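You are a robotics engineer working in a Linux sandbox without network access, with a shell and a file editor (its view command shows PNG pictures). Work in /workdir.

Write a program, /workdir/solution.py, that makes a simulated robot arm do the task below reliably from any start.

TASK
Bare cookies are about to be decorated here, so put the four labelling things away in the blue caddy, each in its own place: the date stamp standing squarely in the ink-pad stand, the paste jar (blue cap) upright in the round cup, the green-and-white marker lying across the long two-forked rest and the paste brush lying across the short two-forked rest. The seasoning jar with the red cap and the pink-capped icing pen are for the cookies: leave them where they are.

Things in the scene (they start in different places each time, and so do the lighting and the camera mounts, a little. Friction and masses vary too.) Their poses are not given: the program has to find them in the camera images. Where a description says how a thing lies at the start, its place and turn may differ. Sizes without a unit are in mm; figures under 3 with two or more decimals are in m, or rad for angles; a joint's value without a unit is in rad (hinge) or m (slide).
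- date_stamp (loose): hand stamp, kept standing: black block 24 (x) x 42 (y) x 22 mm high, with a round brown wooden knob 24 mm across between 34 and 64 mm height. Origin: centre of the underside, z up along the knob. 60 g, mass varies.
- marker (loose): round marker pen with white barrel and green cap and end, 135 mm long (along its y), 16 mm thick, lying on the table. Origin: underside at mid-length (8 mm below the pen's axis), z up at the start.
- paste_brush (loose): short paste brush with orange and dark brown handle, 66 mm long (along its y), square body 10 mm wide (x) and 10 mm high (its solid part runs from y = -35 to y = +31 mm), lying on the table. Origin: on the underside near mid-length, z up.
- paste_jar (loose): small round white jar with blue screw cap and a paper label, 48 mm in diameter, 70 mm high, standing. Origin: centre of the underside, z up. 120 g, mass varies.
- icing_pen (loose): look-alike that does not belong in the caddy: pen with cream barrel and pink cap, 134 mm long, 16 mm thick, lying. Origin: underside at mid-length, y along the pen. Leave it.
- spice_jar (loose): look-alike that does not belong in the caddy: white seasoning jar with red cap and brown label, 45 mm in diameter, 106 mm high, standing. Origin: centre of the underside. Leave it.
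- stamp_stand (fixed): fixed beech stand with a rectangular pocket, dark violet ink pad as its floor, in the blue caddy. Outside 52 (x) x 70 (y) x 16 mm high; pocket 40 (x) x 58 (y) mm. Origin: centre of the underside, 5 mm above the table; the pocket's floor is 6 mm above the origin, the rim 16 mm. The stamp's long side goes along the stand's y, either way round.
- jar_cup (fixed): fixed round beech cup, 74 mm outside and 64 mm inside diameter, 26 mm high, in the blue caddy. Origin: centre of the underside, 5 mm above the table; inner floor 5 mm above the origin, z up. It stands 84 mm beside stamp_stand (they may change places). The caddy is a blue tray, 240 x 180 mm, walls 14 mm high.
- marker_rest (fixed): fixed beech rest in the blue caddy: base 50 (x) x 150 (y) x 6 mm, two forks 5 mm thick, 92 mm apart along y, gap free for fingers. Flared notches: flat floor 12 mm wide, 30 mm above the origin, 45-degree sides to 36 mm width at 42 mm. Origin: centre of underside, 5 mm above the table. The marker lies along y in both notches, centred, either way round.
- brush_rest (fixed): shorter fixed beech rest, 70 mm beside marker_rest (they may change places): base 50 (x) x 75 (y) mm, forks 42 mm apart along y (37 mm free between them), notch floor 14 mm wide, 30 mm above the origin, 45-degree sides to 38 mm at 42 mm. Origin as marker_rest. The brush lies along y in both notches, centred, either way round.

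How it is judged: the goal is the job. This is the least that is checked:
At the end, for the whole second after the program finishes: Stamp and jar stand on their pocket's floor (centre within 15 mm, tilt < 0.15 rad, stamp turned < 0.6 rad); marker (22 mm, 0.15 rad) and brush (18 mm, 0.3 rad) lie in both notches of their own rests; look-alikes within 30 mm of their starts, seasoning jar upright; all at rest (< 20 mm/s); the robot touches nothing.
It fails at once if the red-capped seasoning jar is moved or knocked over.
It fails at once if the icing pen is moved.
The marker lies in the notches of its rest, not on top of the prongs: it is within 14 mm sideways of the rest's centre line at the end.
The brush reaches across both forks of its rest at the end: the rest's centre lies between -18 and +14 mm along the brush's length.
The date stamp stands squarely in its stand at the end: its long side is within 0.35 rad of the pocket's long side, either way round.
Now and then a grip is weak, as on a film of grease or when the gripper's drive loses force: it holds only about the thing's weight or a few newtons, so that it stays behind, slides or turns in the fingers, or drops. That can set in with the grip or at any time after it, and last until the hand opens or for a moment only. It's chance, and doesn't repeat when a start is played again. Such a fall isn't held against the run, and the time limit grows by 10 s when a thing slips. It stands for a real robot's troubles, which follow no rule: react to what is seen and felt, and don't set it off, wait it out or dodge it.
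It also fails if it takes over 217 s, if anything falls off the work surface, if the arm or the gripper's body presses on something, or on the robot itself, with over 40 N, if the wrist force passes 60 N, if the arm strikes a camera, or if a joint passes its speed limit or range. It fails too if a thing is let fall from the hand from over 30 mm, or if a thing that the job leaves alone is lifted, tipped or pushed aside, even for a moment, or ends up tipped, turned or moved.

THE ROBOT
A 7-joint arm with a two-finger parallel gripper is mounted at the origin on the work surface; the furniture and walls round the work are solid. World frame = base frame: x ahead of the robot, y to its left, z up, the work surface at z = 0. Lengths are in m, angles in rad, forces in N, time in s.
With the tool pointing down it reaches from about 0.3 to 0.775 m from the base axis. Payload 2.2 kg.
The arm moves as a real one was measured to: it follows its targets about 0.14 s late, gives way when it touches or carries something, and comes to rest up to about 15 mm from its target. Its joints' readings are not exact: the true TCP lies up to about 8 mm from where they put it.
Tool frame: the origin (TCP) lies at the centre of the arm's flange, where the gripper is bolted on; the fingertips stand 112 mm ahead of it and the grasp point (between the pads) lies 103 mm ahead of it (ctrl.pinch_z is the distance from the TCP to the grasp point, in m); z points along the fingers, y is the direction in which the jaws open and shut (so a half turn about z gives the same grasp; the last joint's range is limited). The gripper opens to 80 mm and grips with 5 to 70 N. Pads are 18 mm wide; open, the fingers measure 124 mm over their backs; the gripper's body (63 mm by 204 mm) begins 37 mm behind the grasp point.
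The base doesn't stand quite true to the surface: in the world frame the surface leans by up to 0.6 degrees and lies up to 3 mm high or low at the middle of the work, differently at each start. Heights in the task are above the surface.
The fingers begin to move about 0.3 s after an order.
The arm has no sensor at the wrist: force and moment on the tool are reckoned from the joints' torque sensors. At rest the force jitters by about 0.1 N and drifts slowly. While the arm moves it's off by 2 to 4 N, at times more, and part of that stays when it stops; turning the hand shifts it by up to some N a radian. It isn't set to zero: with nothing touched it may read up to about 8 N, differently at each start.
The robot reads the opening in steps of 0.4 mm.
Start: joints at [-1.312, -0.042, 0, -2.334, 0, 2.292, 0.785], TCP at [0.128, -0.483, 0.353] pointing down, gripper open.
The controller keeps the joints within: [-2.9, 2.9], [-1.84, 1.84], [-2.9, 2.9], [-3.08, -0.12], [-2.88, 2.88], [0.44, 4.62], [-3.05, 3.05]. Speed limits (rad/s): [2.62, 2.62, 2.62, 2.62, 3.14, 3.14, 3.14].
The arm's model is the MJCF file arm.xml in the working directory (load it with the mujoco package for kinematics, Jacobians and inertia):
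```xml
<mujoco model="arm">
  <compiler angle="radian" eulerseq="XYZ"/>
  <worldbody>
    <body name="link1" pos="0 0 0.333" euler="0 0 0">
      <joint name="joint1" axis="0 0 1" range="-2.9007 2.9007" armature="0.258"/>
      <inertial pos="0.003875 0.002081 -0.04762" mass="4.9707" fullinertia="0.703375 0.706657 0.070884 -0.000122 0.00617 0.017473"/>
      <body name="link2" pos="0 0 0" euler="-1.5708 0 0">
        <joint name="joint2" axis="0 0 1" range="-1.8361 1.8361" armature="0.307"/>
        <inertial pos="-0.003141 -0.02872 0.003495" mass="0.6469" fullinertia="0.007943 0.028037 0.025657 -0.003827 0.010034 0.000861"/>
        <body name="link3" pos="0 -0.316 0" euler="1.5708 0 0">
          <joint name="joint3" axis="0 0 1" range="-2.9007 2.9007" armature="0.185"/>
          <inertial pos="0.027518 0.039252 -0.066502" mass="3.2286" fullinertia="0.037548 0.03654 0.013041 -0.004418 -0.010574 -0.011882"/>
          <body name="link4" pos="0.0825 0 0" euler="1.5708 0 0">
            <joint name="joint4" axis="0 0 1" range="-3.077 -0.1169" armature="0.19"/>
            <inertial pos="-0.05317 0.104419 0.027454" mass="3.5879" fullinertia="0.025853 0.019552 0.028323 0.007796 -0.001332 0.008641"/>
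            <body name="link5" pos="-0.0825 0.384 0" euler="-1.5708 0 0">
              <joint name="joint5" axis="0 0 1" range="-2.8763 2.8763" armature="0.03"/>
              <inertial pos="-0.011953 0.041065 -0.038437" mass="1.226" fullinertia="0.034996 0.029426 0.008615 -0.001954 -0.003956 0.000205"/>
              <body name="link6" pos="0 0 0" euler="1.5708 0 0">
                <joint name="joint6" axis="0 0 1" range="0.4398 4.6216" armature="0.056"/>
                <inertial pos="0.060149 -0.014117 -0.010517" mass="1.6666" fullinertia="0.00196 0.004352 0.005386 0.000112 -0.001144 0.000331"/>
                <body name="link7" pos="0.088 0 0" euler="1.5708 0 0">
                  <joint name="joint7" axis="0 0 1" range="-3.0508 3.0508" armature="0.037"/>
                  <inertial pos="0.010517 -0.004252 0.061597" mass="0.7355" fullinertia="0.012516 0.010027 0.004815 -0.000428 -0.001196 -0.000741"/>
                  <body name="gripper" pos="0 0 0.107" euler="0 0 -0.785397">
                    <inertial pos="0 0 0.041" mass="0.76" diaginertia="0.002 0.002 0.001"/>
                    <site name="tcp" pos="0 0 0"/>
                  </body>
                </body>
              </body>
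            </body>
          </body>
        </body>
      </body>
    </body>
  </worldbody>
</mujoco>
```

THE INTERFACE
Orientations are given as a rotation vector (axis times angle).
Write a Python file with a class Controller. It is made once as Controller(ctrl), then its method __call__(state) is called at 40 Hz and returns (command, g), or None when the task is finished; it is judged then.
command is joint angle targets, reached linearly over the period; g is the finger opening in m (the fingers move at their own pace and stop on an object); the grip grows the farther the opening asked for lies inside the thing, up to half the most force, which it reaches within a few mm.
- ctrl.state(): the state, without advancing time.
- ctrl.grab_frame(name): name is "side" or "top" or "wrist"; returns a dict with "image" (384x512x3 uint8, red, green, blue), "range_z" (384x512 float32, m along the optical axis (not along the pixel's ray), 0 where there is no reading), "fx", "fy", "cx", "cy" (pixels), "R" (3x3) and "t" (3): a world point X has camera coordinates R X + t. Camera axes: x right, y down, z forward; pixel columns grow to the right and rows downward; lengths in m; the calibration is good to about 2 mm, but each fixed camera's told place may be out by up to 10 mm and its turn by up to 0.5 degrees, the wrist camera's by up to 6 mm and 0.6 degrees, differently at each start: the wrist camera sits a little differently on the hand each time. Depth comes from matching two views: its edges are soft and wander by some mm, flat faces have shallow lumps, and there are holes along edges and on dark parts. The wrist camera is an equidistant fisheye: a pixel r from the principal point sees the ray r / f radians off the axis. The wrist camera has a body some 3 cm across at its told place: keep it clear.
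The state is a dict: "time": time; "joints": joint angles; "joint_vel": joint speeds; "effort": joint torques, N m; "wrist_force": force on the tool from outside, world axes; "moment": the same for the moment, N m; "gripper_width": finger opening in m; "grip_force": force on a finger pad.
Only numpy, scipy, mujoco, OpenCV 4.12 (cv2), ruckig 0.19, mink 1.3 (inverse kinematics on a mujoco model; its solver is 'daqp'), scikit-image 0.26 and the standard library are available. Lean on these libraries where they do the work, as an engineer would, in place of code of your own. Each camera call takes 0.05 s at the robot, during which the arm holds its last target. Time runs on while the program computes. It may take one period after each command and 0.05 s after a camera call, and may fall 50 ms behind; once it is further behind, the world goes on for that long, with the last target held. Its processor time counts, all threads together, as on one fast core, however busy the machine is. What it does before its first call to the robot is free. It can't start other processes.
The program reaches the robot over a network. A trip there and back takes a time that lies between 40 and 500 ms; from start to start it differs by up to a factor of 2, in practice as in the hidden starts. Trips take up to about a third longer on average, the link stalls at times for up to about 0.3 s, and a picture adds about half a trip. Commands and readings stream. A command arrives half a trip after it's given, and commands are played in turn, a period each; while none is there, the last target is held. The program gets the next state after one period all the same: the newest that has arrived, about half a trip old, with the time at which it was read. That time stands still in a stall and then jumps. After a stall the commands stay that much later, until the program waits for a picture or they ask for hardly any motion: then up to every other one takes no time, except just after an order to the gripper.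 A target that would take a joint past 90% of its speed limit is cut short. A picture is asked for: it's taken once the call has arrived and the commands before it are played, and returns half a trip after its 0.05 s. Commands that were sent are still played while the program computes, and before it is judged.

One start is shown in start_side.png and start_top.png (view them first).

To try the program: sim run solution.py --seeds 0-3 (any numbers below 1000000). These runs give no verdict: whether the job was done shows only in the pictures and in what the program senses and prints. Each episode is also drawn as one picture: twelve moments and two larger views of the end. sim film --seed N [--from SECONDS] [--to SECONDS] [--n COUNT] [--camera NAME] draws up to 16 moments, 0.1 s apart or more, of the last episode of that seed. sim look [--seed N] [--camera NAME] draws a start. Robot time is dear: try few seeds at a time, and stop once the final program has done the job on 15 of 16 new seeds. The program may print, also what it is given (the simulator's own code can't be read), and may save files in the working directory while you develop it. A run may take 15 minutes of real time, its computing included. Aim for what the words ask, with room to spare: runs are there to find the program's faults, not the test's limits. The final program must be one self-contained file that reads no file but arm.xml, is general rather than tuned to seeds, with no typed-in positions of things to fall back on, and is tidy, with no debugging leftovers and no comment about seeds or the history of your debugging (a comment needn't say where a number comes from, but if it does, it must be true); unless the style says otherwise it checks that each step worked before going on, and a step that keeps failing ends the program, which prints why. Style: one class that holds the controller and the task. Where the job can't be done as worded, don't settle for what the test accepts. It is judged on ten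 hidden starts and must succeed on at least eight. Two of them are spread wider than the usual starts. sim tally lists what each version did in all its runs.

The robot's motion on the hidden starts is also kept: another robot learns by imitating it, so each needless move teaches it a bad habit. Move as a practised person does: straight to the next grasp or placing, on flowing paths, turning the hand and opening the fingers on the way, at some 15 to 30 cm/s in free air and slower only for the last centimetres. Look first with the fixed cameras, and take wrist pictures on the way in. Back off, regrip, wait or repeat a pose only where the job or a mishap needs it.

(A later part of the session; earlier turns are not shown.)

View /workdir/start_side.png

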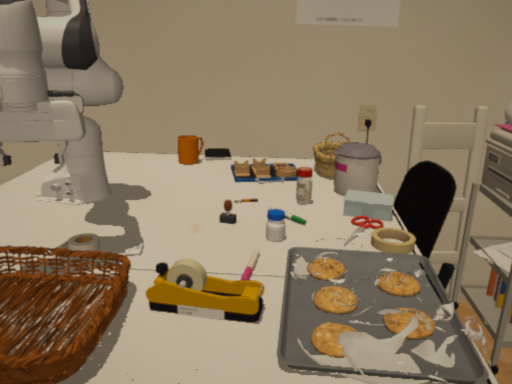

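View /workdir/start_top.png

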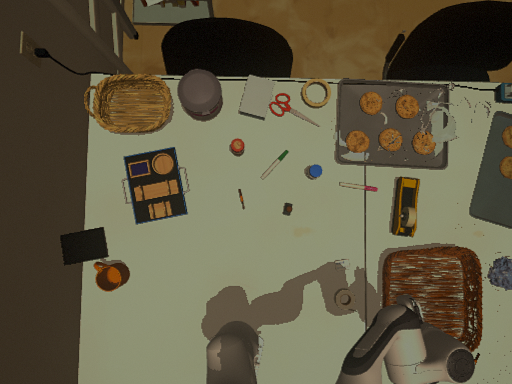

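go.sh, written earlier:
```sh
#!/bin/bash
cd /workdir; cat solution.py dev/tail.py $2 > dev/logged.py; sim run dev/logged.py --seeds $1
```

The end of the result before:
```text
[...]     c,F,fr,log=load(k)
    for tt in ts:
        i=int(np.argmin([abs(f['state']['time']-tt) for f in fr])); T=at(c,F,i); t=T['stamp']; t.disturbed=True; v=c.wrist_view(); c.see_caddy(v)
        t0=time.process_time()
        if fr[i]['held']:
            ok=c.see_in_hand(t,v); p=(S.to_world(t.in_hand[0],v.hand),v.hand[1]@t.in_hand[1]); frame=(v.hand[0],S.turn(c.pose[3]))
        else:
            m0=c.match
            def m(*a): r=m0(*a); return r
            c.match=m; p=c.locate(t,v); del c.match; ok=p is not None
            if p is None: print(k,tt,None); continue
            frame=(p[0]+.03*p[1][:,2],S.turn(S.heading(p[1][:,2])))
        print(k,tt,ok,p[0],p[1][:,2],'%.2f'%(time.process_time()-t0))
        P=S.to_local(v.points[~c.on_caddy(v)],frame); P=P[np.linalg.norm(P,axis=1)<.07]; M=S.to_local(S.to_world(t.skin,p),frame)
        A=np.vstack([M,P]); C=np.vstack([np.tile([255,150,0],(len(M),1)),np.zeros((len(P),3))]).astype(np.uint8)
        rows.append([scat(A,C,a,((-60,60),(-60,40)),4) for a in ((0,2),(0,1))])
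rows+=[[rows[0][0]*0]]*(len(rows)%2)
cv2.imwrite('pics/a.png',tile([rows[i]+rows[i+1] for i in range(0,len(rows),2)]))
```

```bash
cd /workdir && sed -n 1100,1200p solution.py; cat dev/regress.py dev/replay.py dev/tail.py; ls logs | wc -l
```

```bash
cd /workdir && export OMP_NUM_THREADS=1 OPENBLAS_NUM_THREADS=1; sim tally; time dev/go.sh 27
```

```text
        slides = ends - np.array([-0.5, 0.5]) * bar.length
        x, _, z = (to_local(position + ends[:, None] * axis, hand) - self.mount[0]).T
        bearing = np.arctan2(-x, z)
        seen = (bearing > VIEW_SPAN[0]) & (bearing < VIEW_SPAN[1])
        if seen.all() and np.ptp(slides) < 0.006:
            slide = slides.mean()
        else:
            slide = slides[int(bearing[1] < bearing[0] + 0.2)] if seen.all() else slides @ seen
            slide *= abs(slide) > 0.004     # one end alone is no surer than the surface fit
        return position + slide * axis, turn(heading(axis), -np.arcsin(axis[2]))

    def shift_map(self, offset):
        """Move the map to agree with what the wrist camera has just seen."""
        offset = offset * (1, 1, 0)
        self.map_shift = self.map_shift + offset
        self.clutter = self.clutter + offset
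        for body in self.things + [self.caddy]:
            body.pose = (body.pose[0] + offset, body.pose[1])

    def see_caddy(self, view):
        """Fit the caddy in a wrist view, and move the map with it; false if too little of it shows."""
        position, frame = self.caddy.pose
        inside = np.all(abs(to_local(view.points, self.caddy.pose)[:, :2]) < (0.14, 0.11), axis=1)
        points = view.points[inside & (view.points[:, 2] > 0.003) & (view.points[:, 2] < 0.052)]
        for thing in self.put_away:
            points = points[thing.shape(to_local(points, thing.pose)) > 0.008]
        walls = points[points[:, 2] > 0.016]
        if len(walls) < 400:
            return False
        # Thin walls seen from one side would fit their far faces just as well, so the search
        # pushes the points on along their rays and wants them inside the wood.
        probes = self.towards(view, walls[thin_out(len(walls), 200)], -0.0025)
        slide = np.zeros(3)
        for step in (0.006, 0.002):
            slides = slide + step * np.array(list(product(range(-4, 5), range(-4, 5), [0])))
            gaps = self.caddy.wood(to_local(probes - slides[:, None], self.caddy.pose))
            slide = slides[np.clip(gaps, -0.001, step).sum(1).argmin()]
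        pose = self.align_surface(self.caddy, np.vstack([walls, points[::6]]), (position + slide, frame), view,
                                  tilting=False, gates=(0.004, 0.002))
        if pose is None or np.mean(abs(self.caddy.wood(to_local(walls, pose))) < 0.002) < 0.5:
            return False
        self.shift_map(pose[0] - position)
        self.caddy.pose = pose
        return True

    def see_in_hand(self, thing, view):
        """Measure how the thing sits in the fingers; it may have slid down or swung about the pads."""
        points = view.points[~self.on_caddy(view) & (view.points[:, 2] > 0.02)]
        local = to_local(points, view.hand)
        local = local[(abs(local[:, 1]) < 0.03) & (np.linalg.norm(local, axis=1) < 0.1)]
        local = local[thin_out(len(local), 400)]
        guesses = []
        for swing, sag in product(np.radians([0, -12, 12, -25, 25, -40, 40, -60, 60, -80, 80]), (0, 0.007, 0.014)):
            about = turn(0, swing)
            guess = (about @ thing.in_hand[0] + (0, 0, sag), about @ thing.in_hand[1])
            agreement = np.sum(abs(thing.surface(to_local(local, guess))) < 0.003)
            guesses.append((agreement * (1 - 0.1 * abs(swing) - 5 * sag), guess))
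        position, frame = max(guesses, key=lambda guess: guess[0])[1]
        pose = self.align_surface(thing, points, (to_world(position, view.hand), view.hand[1] @ frame),
                                  view, tilting=True)
        if pose is None:
            return False
        thing.in_hand = self.hold_of(thing, pose, view.hand)
        return True

    def see_in_place(self, thing):
        """Check a thing that has just been let go, while the hand is still round it."""
        floor = self.floor
        view = self.wrist_view()
        view.points[:, 2] += self.floor - floor
        self.pose, self.floor = self.pose + (self.floor - floor) * UP, floor
        pose = self.align_surface(thing, view.points[~self.on_caddy(view)], thing.pose, view, tilting=True)
        thing.pose = pose or thing.pose
        if pose is None or not self.is_seated(thing):
            self.say(f"the {thing.name} does not sit right")
            return False
        return True

    def sees_through(self, thing, view):
        """Whether the wrist camera looks right through the place where a thing should be."""
        frame = view.frame
        core = to_world(thing.skin, thing.pose)
        x, y, z = to_local(to_local(core, view.hand) + self.mount_error, self.mount).T
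        off_axis = np.hypot(x, y)
        scale = frame["fx"] * np.arctan2(off_axis, z) / off_axis
        columns, rows = (x * scale + frame["cx"]).astype(int), (y * scale + frame["cy"]).astype(int)
        height, width = frame["range_z"].shape
        inside = (columns >= 0) & (columns < width) & (rows >= 0) & (rows < height)
        beyond = frame["range_z"][rows[inside], columns[inside]] - z[inside] > 0.012
        return beyond.sum() > 0.6 * len(core)
from replay import *
import glob
from scipy.spatial.transform import Rotation as Ro
# re-run every logged wrist fit; report the share of agreeing points and any rejected fit
A=S.Controller.align_surface; Q={}
def al(s,body,points,pose,view,tilting,**k):
    r=A(s,body,points,pose,view,tilting,**k)
    if r is not None:
        g=body.surface(S.to_local(points,r)); f=body.surface(S.to_local(s.towards(view,points,.001),r))>g-.0003; g=abs(g)
        s.q=max(s.q,np.sum((g<.0015)&f)/np.sum(g<.005)); s.n=np.sum((g<.0015)&f)
    return r
S.Controller.align_surface=al
for p in sorted(glob.glob('logs/*.pkl')):
    k=p[5:11]; c,F,fr,log=load(k)
    for i,r in enumerate(fr):
        if i<2 or r['name']!='wrist': continue
        T=at(c,F,i); v=c.wrist_view(); jobs=[]
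        if r['held']: t=T[r['held']]; jobs=[('caddy',lambda:c.see_caddy(v)),('hand '+t.name,lambda:c.see_in_hand(t,v))]
        elif fr[i-1]['held'] and r['pose'][2]<.07: t=T[fr[i-1]['held']]; jobs=[('seat '+t.name,lambda:c.align_surface(t,v.points[~c.on_caddy(v)],t.pose,v,True))]
        else:
            t=min((t for t in c.things if t not in c.put_away),key=lambda t:np.linalg.norm((t.pose[0]-c.pose[:3])[:2]),default=None)
            if t and not t.disturbed and np.linalg.norm((t.pose[0]-c.pose[:3])[:2])<.07 and i+1<len(fr) and fr[i+1]['held']==t.name: jobs=[('look '+t.name,lambda:c.locate(t,v,t.pose))]
        for n,j in jobs:
            c.q=0;c.n=0;t0=time.process_time(); ok=j(); Q.setdefault(n,[]).append((c.q,c.n,time.process_time()-t0))
            if not ok or c.q<.65: print(k,'%.1f'%r['state']['time'],n,bool(ok),'%.2f'%c.q)
for n,q in sorted(Q.items()): q=np.array(q); print(n.ljust(12),len(q),'share',np.percentile(q[:,0],[0,20,50]).round(2),'n',np.percentile(q[:,1],[0,20,50]),'t %.2f'%np.median(q[:,2]))
import sys; sys.path[:0]=['/workdir','/workdir/dev']
from util import *
import solution as S, time
class Fake:
    pinch_z=.1034
    def __init__(s,fr): s.fr=fr; s.i=0
    def grab_frame(s,n):
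        s.cur=s.fr[s.i]; assert s.cur['name']==n; s.i+=1; return s.cur['frame']
    def state(s): return s.cur['state']
def load(k):
    log,fr,ev=pickle.load(open(f'/workdir/logs/{k}.pkl','rb'))
    F=Fake(fr); c=S.Controller(F); c.state=log[0][0] if log else fr[0]['state']; c.survey(); c._c0=c.caddy.pose[0].copy()
    return c,F,fr,log
def at(c,F,i,log=None):
    r=F.fr[i]; F.i=i; c.floor=r['floor']; c.pose=r['pose']; c.opening=r['opening']; c.state=r['state']; c.recent=[r['state']['joints']]*2
    d=(r['caddy'][1][0]-c.caddy.pose[0])*(1,1,0); c.shift_map(d)
    c.caddy.pose=r['caddy'][1]; T={t.name:t for t in c.things}
    for n,(p,h,dist) in r['poses'].items(): T[n].pose=p; T[n].in_hand=h; T[n].disturbed=dist
    c.put_away=[T[n] for n in r['away']]; c.held=T.get(r['held']); return T

import pickle as _pk, hashlib as _h, time as _t, traceback as _tb
import warnings; warnings.simplefilter("ignore",UserWarning)
np.set_printoptions(precision=1,suppress=True,linewidth=200)
_Base=Controller
class _Spy:
    def __init__(s,c,o): s.c=c; s.o=o; s.pinch_z=c.pinch_z
    def state(s): return s.c.state()
    def grab_frame(s,n):
        f=s.c.grab_frame(n); o=s.o; st=s.c.state()
        o._fr.append(dict(name=n,frame=f,state=st,k=len(o._log),floor=o.floor,pose=o.pose,held=o.held and o.held.name,opening=o.opening,
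            poses={t.name:(t.pose,getattr(t,'in_hand',None),t.disturbed) for t in o.things},caddy=o.caddy and (o.layouts.index(o.caddy),o.caddy.pose),away=[t.name for t in o.put_away]))
        return f
class Controller(_Base):
    def __init__(s,ctrl):
        s._log=[];s._fr=[];s._ev=[]
        super().__init__(_Spy(ctrl,s))
    def _dump(s):
        k=_h.md5(s._fr[1]['frame']['t'].tobytes()).hexdigest()[:6]; print('log',k,'mount',s.mount_error*1000)
        _pk.dump((s._log,s._fr,s._ev),open(f'/workdir/logs/{k}.pkl','wb'))
    def __call__(s,st):
        try: r=super().__call__(st)
        except Exception: print(_tb.format_exc()); r=None
        if r is None: s._dump()
        else: s._log.append((st,r[0],r[1],s.pose,s.recent[0],s.drag,s.floor,s.held.mass if s.held else 0))
        return r
    def _err(s): return (s.measured_pose()-s.pose)[:3]*1000
    def shift_map(s,o): super().shift_map(o)
    def plan_grasp(s,t,p,aimed=False):
        r=super().plan_grasp(t,p,aimed)
        if aimed and r.clearance>-1: s.say(f'   grasp {t.name} {r.pose[:3]*1000} y/p {np.degrees(r.pose[3:])} dyaw {np.degrees(r.pose[3]-s.pose[3]):.0f} room {r.clearance*1000:.0f} open {r.opening*1000:.0f}')
        return r
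    def plan_placing(s,t,h,w,p,y,aimed=False):
        r=super().plan_placing(t,h,w,p,y,aimed)
        if aimed and r.clearance>-1: s.say(f'   place {t.name} y/p {np.degrees(r.pose[3:])} dyaw {np.degrees(r.pose[3]-s.pose[3]):.0f} room {r.clearance*1000:.0f}')
        return r
    def grip(s,t):
        r=yield from super().grip(t); s.say(f'   grip w {s.state["gripper_width"]*1000:.1f} F {s.state["grip_force"]:.0f} track {s._err()} dF {s.state["wrist_force"][2]-s.free_force:.1f}'); return r
    def see_in_hand(s,t,v):
        a=t.in_hand; r=super().see_in_hand(t,v); b=t.in_hand
        s.say(f'   in hand {b[0]*1000} change {(b[0]-a[0])*1000} rot {np.degrees(Rotation.from_matrix(b[1]@a[1].T).as_rotvec())}'); return r
    def is_seated(s,t):
        f=s.caddy.pose[1].T@t.pose[1]
        if t.disturbed or np.linalg.norm(t.pose[0]-s.caddy.pose[0])<.12: s.say(f'   seat {t.name} {(to_local(t.pose[0],s.caddy.pose)-s.caddy.seats[t.name])*1000} ypr {Rotation.from_matrix(f).as_euler("ZYX",degrees=True)} track {s._err()} dF {s.state["wrist_force"][2]-s.free_force:.1f}')
        return super().is_seated(t)
10
```

```text
version 1, dev/cap.py: 2 runs, on seeds 0-1; peak wrist force 0 N, highest fall 0 mm, largest shift of a thing to be left alone 0 mm
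version 2, dev/survey.py: 1 runs, on seeds 0; peak wrist force 16 N, highest fall 0 mm, largest shift of a thing to be left alone 0 mm
version 3, dev/cap.py: 37 runs, on seeds 11,20,23-25,100-131; peak wrist force 0 N, highest fall 0 mm, largest shift of a thing to be left alone 0 mm
version 4, dev/logged.py: 1 runs, on seeds 1; peak wrist force 4 N, highest fall 0 mm, largest shift of a thing to be left alone 0 mm
version 5, dev/logged.py: 3 runs, on seeds 23-25; peak wrist force 4 N, highest fall 0 mm, largest shift of a thing to be left alone 0 mm
version 6, dev/logged.py: 3 runs, on seeds 103-104,106; peak wrist force 4 N, highest fall 0 mm, largest shift of a thing to be left alone 0 mm
version 7, dev/logged.py: 1 runs, on seeds 103; peak wrist force 2 N, highest fall 0 mm, largest shift of a thing to be left alone 0 mm
version 8, dev/logged.py: 1 runs, on seeds 119; peak wrist force 3 N, highest fall 76 mm, largest shift of a thing to be left alone 7 mm
version 9, dev/logged.py: 2 runs, on seeds 111-112; peak wrist force 9 N, highest fall 47 mm, largest shift of a thing to be left alone 31 mm
The program as it stands hasn't run.
seed 27: ran (47.38 s, 1.42 s of it while the program computed)
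  peaks (forces smoothed over 0.04 s; joint_speed as a share of its limit): {'wrist_N': 6.35, 'joint_speed': 0.37}
  printed:
      3.6 s     grasp marker [ 427.6 -369.3   10.4] y/p [28.5  0. ] dyaw 1 room 29 open 40
      5.1 s     grip w 15.0 F 35 track [1.7 0.9 0.5] dF 1.1
      9.2 s     in hand [-4.1 -0.   2.7] change [-2.2  0.  -0.1] rot [ 0.  -0.8  0. ]
      9.2 s     place marker y/p [85.9  0. ] dyaw 1 room 13
     11.2 s     seat marker [-0.7 -0.3 -0.2] ypr [89.7  0.9 -0. ] track [-0.2 -0.4 -0.3] dF 0.4
     11.2 s  the marker is in its place
     14.2 s     grasp brush [497.3 -60.9  10.3] y/p [3.1 0. ] dyaw -0 room 19 open 34
     15.8 s     grip w 9.2 F 35 track [0.7 0.1 0.3] dF -0.3
     18.7 s     in hand [-1.7 -0.   6.2] change [-1.1 -0.   0.1] rot [ 0.  -0.7  0. ]
     18.7 s     place brush y/p [86.  0.] dyaw 0 room 9
     20.6 s     seat brush [ 0.4 -0.8 -0.2] ypr [89.7  0.8  0. ] track [ 0.5 -0.9  0.1] dF -0.0
     20.6 s  the brush is in its place
     23.4 s     grasp stamp [650.5   7.4  48.8] y/p [11.  0.] dyaw 0 room 15 open 56
     25.1 s     grip w 21.2 F 35 track [-0.1 -0.4 -0.6] dF 0.1
     27.4 s     in hand [ 0.5  0.  49.6] change [0.3 0.  1.2] rot [0.  1.1 1.5]
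     27.4 s     place stamp y/p [-26.7   0. ] dyaw 1 room 41
     29.4 s     seat stamp [ 1.  -1.9 -0.3] ypr [92.9  0.1 -1.4] track [-0.2 -1.2 -1.4] dF 1.6
     29.4 s  the stamp is in its place
     32.2 s     grasp jar [ 713.4 -107.1   43.1] y/p [-26.7   0. ] dyaw 0 room 30 open 80
     34.0 s     grip w 46.8 F 27 track [-0.2 -0.1 -1.3] dF 0.9
     35.3 s  the jar slipped from the fingers
     35.8 s     seat jar [ 141.1 -480.6  -10.1] ypr [44.2  0.4 -0.4] track [ 0.2 -0.2  1.5] dF -0.6
     37.4 s     seat jar [ 139.5 -481.5  -10. ] ypr [44.2  0.1  0.3] track [-0.5 -0.2 -1.2] dF -0.0
     37.4 s     grasp jar [ 713.5 -107.7   43.1] y/p [-26.7   0. ] dyaw 0 room 30 open 80
     39.2 s     grip w 46.8 F 24 track [-0.5 -0.  -0.8] dF 0.2
     42.4 s     in hand [-0.1 -0.  42.4] change [-0.4  0.   0.2] rot [-0.   0.1  0. ]
     42.4 s     place jar y/p [-26.7   0. ] dyaw 0 room 16
     44.4 s     seat jar [ 0.5 -1.  -0. ] ypr [44.  -0.4  0.7] track [-0.  -1.5 -1. ] dF -0.1
     44.4 s  the jar is in its place
    Done: all four things are in their places.
    log 4fe521 mount [-0.6  3.3  1.1]
seed 27 drawn, picture: /workdir/pics/film_52_27.png
1 run

real	1m44.339s
user	0m0.057s
sys	0m0.008s
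```

View /workdir/pics/film_52_27.png

```bash
cd /workdir && ls -t pics | head -30; cat dev/f1.py | tail -1; cat dev/show.py; for j in $(ls -td /tmp/bash_jobs.*/*); do grep -l "seed 111: ran\|seed 119: ran" $j/stdout; done 2>/dev/null
```

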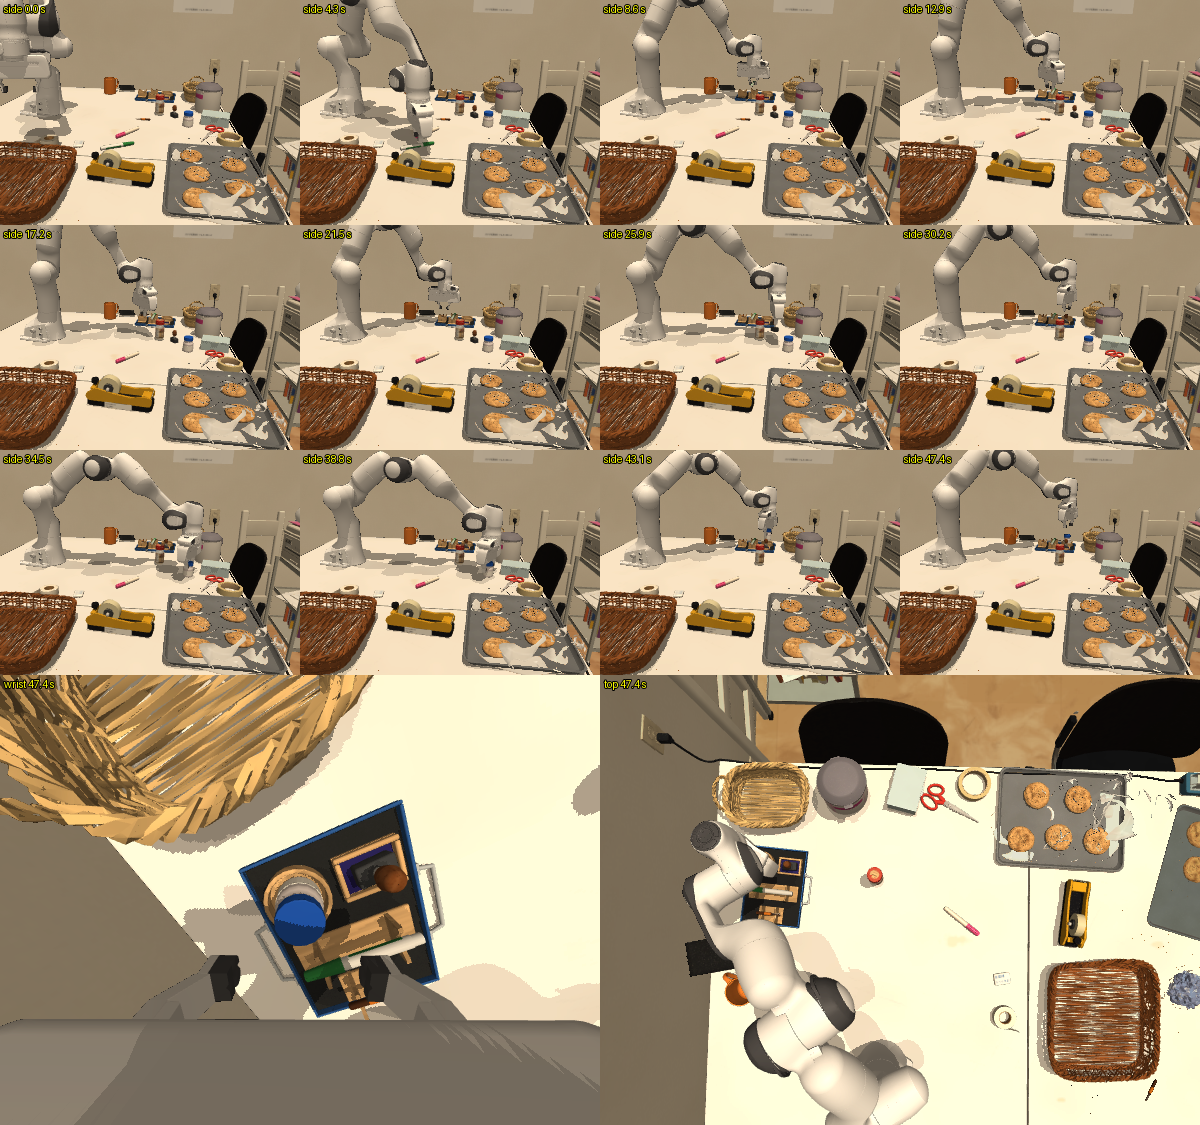

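```text
film_52_27.png
a.png
film_51_112.png
film_51_111.png
b.png
film_49_119.png
film_48_103.png
c.png
film_47_106.png
film_46_104.png
film_46_103.png
film_12_25.png
film_12_24.png
film_12_23.png
film_9_1.png
film_3_0.png
m1.png
m0.png
c1.png
c0.png
look_3.png
look_2.png
look_1.png
FAULTS={'marker':[(.14,.3,.006)],'brush':[(.13,.3,.006)],'stamp':[(.12,.3,.006)],'jar':[(.12,.3,.006)]}
import sys; sys.path[:0]=['/workdir','/workdir/dev']
from util import *; from plot import plot
log,fr,ev=pickle.load(open(f'logs/{sys.argv[1]}.pkl','rb'))
ims=[]
for f in fr[2:]:
    im=f['frame']['image'][...,::-1].copy(); cv2.putText(im,'%.1f'%f['state']['time'],(5,20),0,.7,(0,0,255),2); ims.append(im)
ims+=[ims[0]*0]*(-len(ims)%4)
cv2.imwrite('pics/a.png',np.vstack([np.hstack(ims[i:i+4]) for i in range(0,len(ims),4)]))
t=np.array([l[0]['time'] for l in log]); n=np.arange(len(t))/40
P=np.array([fk(l[0]['joints'])[0] for l in log]); R=np.array([fk(l[4])[0] for l in log])
_,u=np.unique(t,return_index=True); v=np.interp(t,t[u],np.linalg.norm(np.gradient(P[u],t[u],axis=0),axis=1))
E=np.array([ (lambda d:d[np.linalg.norm(d,axis=1).argmin()])(P[i]-np.vstack([np.linspace(R[max(j-1,0)],R[j],5) for j in range(max(0,i-24),i+1)])) for i in range(len(P))])
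plot([('xyz',t,P),('z',t,P[:,2]),('speed',t,v),('cross-track mm',t,E*1000),('F',t,[l[0]['wrist_force'] for l in log]),('qd',t,[l[0]['joint_vel'] for l in log]),('grip',t,[[l[0]['gripper_width']*1000,l[0]['grip_force'],l[2]*1000] for l in log])],'pics/b.png',H=200)
```

View /workdir/pics/film_51_111.png

View /workdir/pics/film_51_112.png

View /workdir/pics/film_49_119.png

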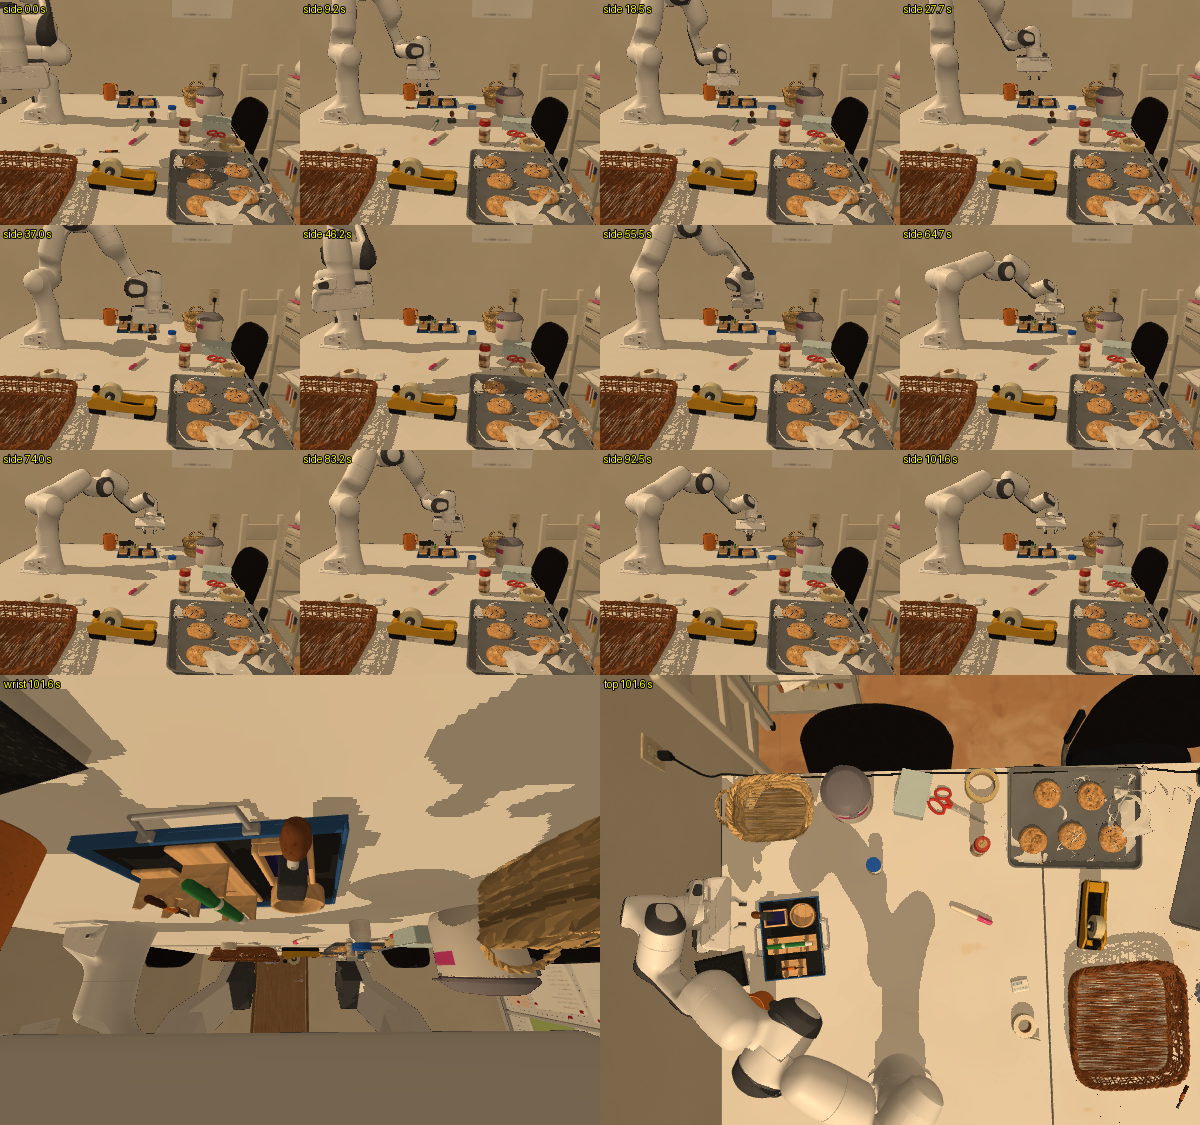

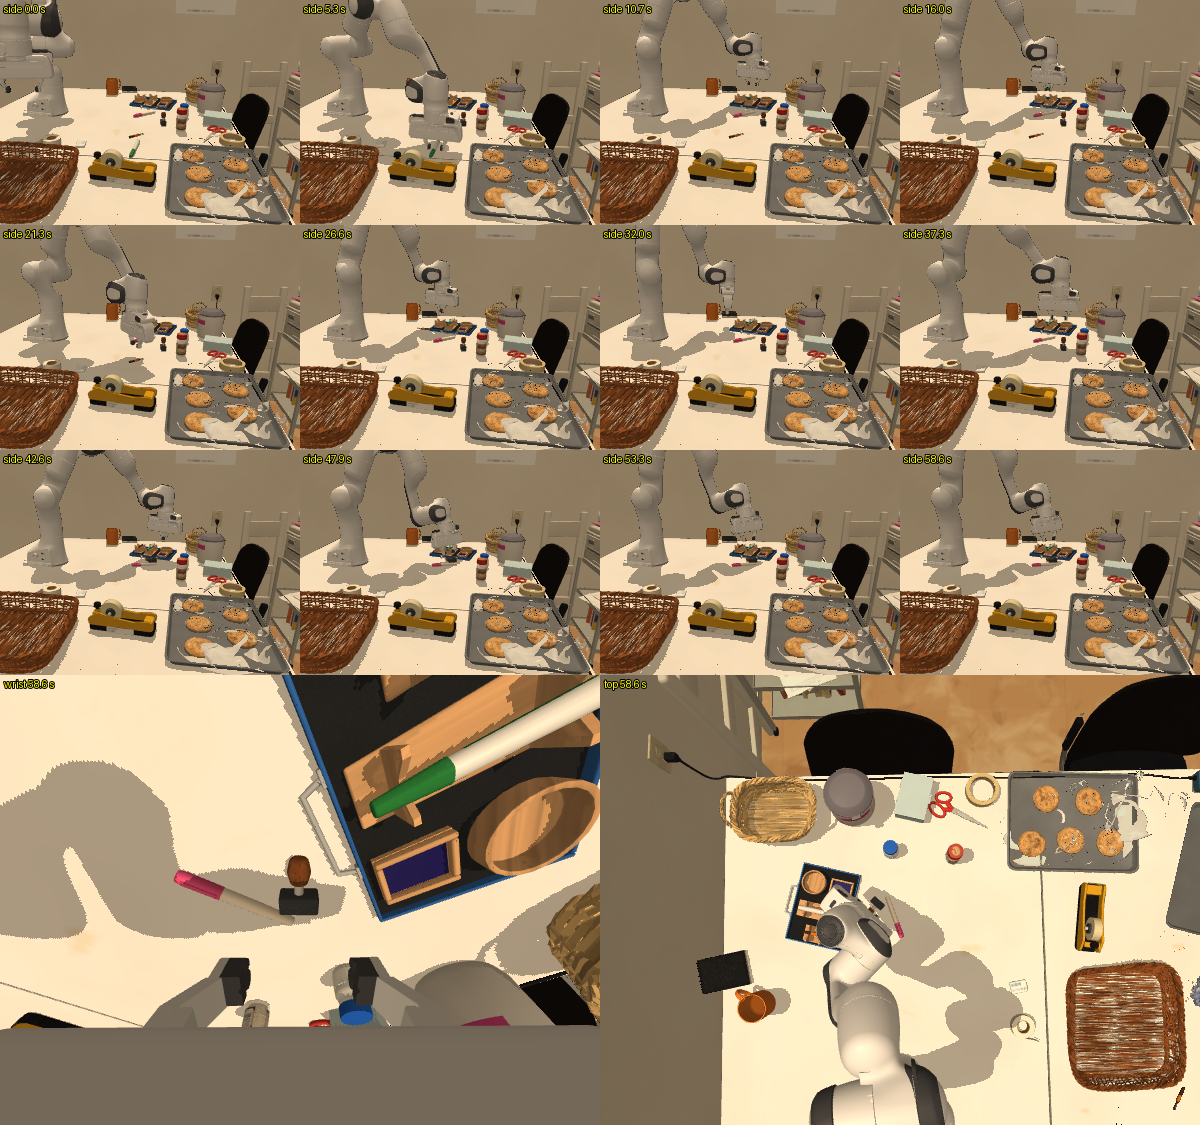

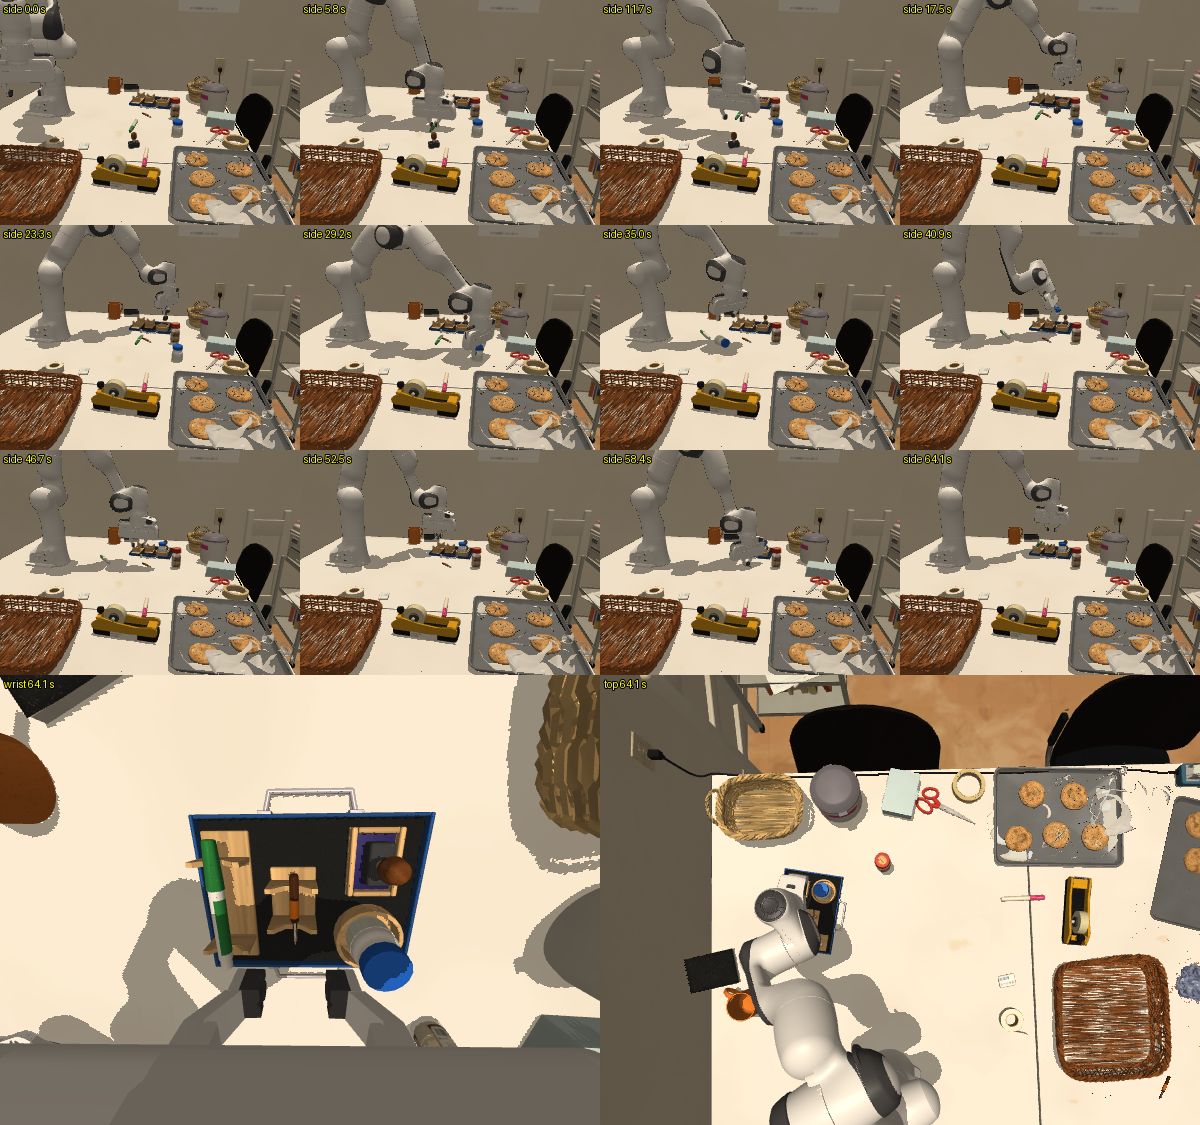

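```bash
cd /workdir && sim film --seed 112 --from 39 --to 52 --n 16 --camera wrist; sim film --seed 119 --from 4 --to 36 --n 16 --camera top
```

```text
picture: /workdir/pics/part_0_112.png
picture: /workdir/pics/part_1_119.png
```

View /workdir/pics/part_0_112.png

View /workdir/pics/part_1_119.png

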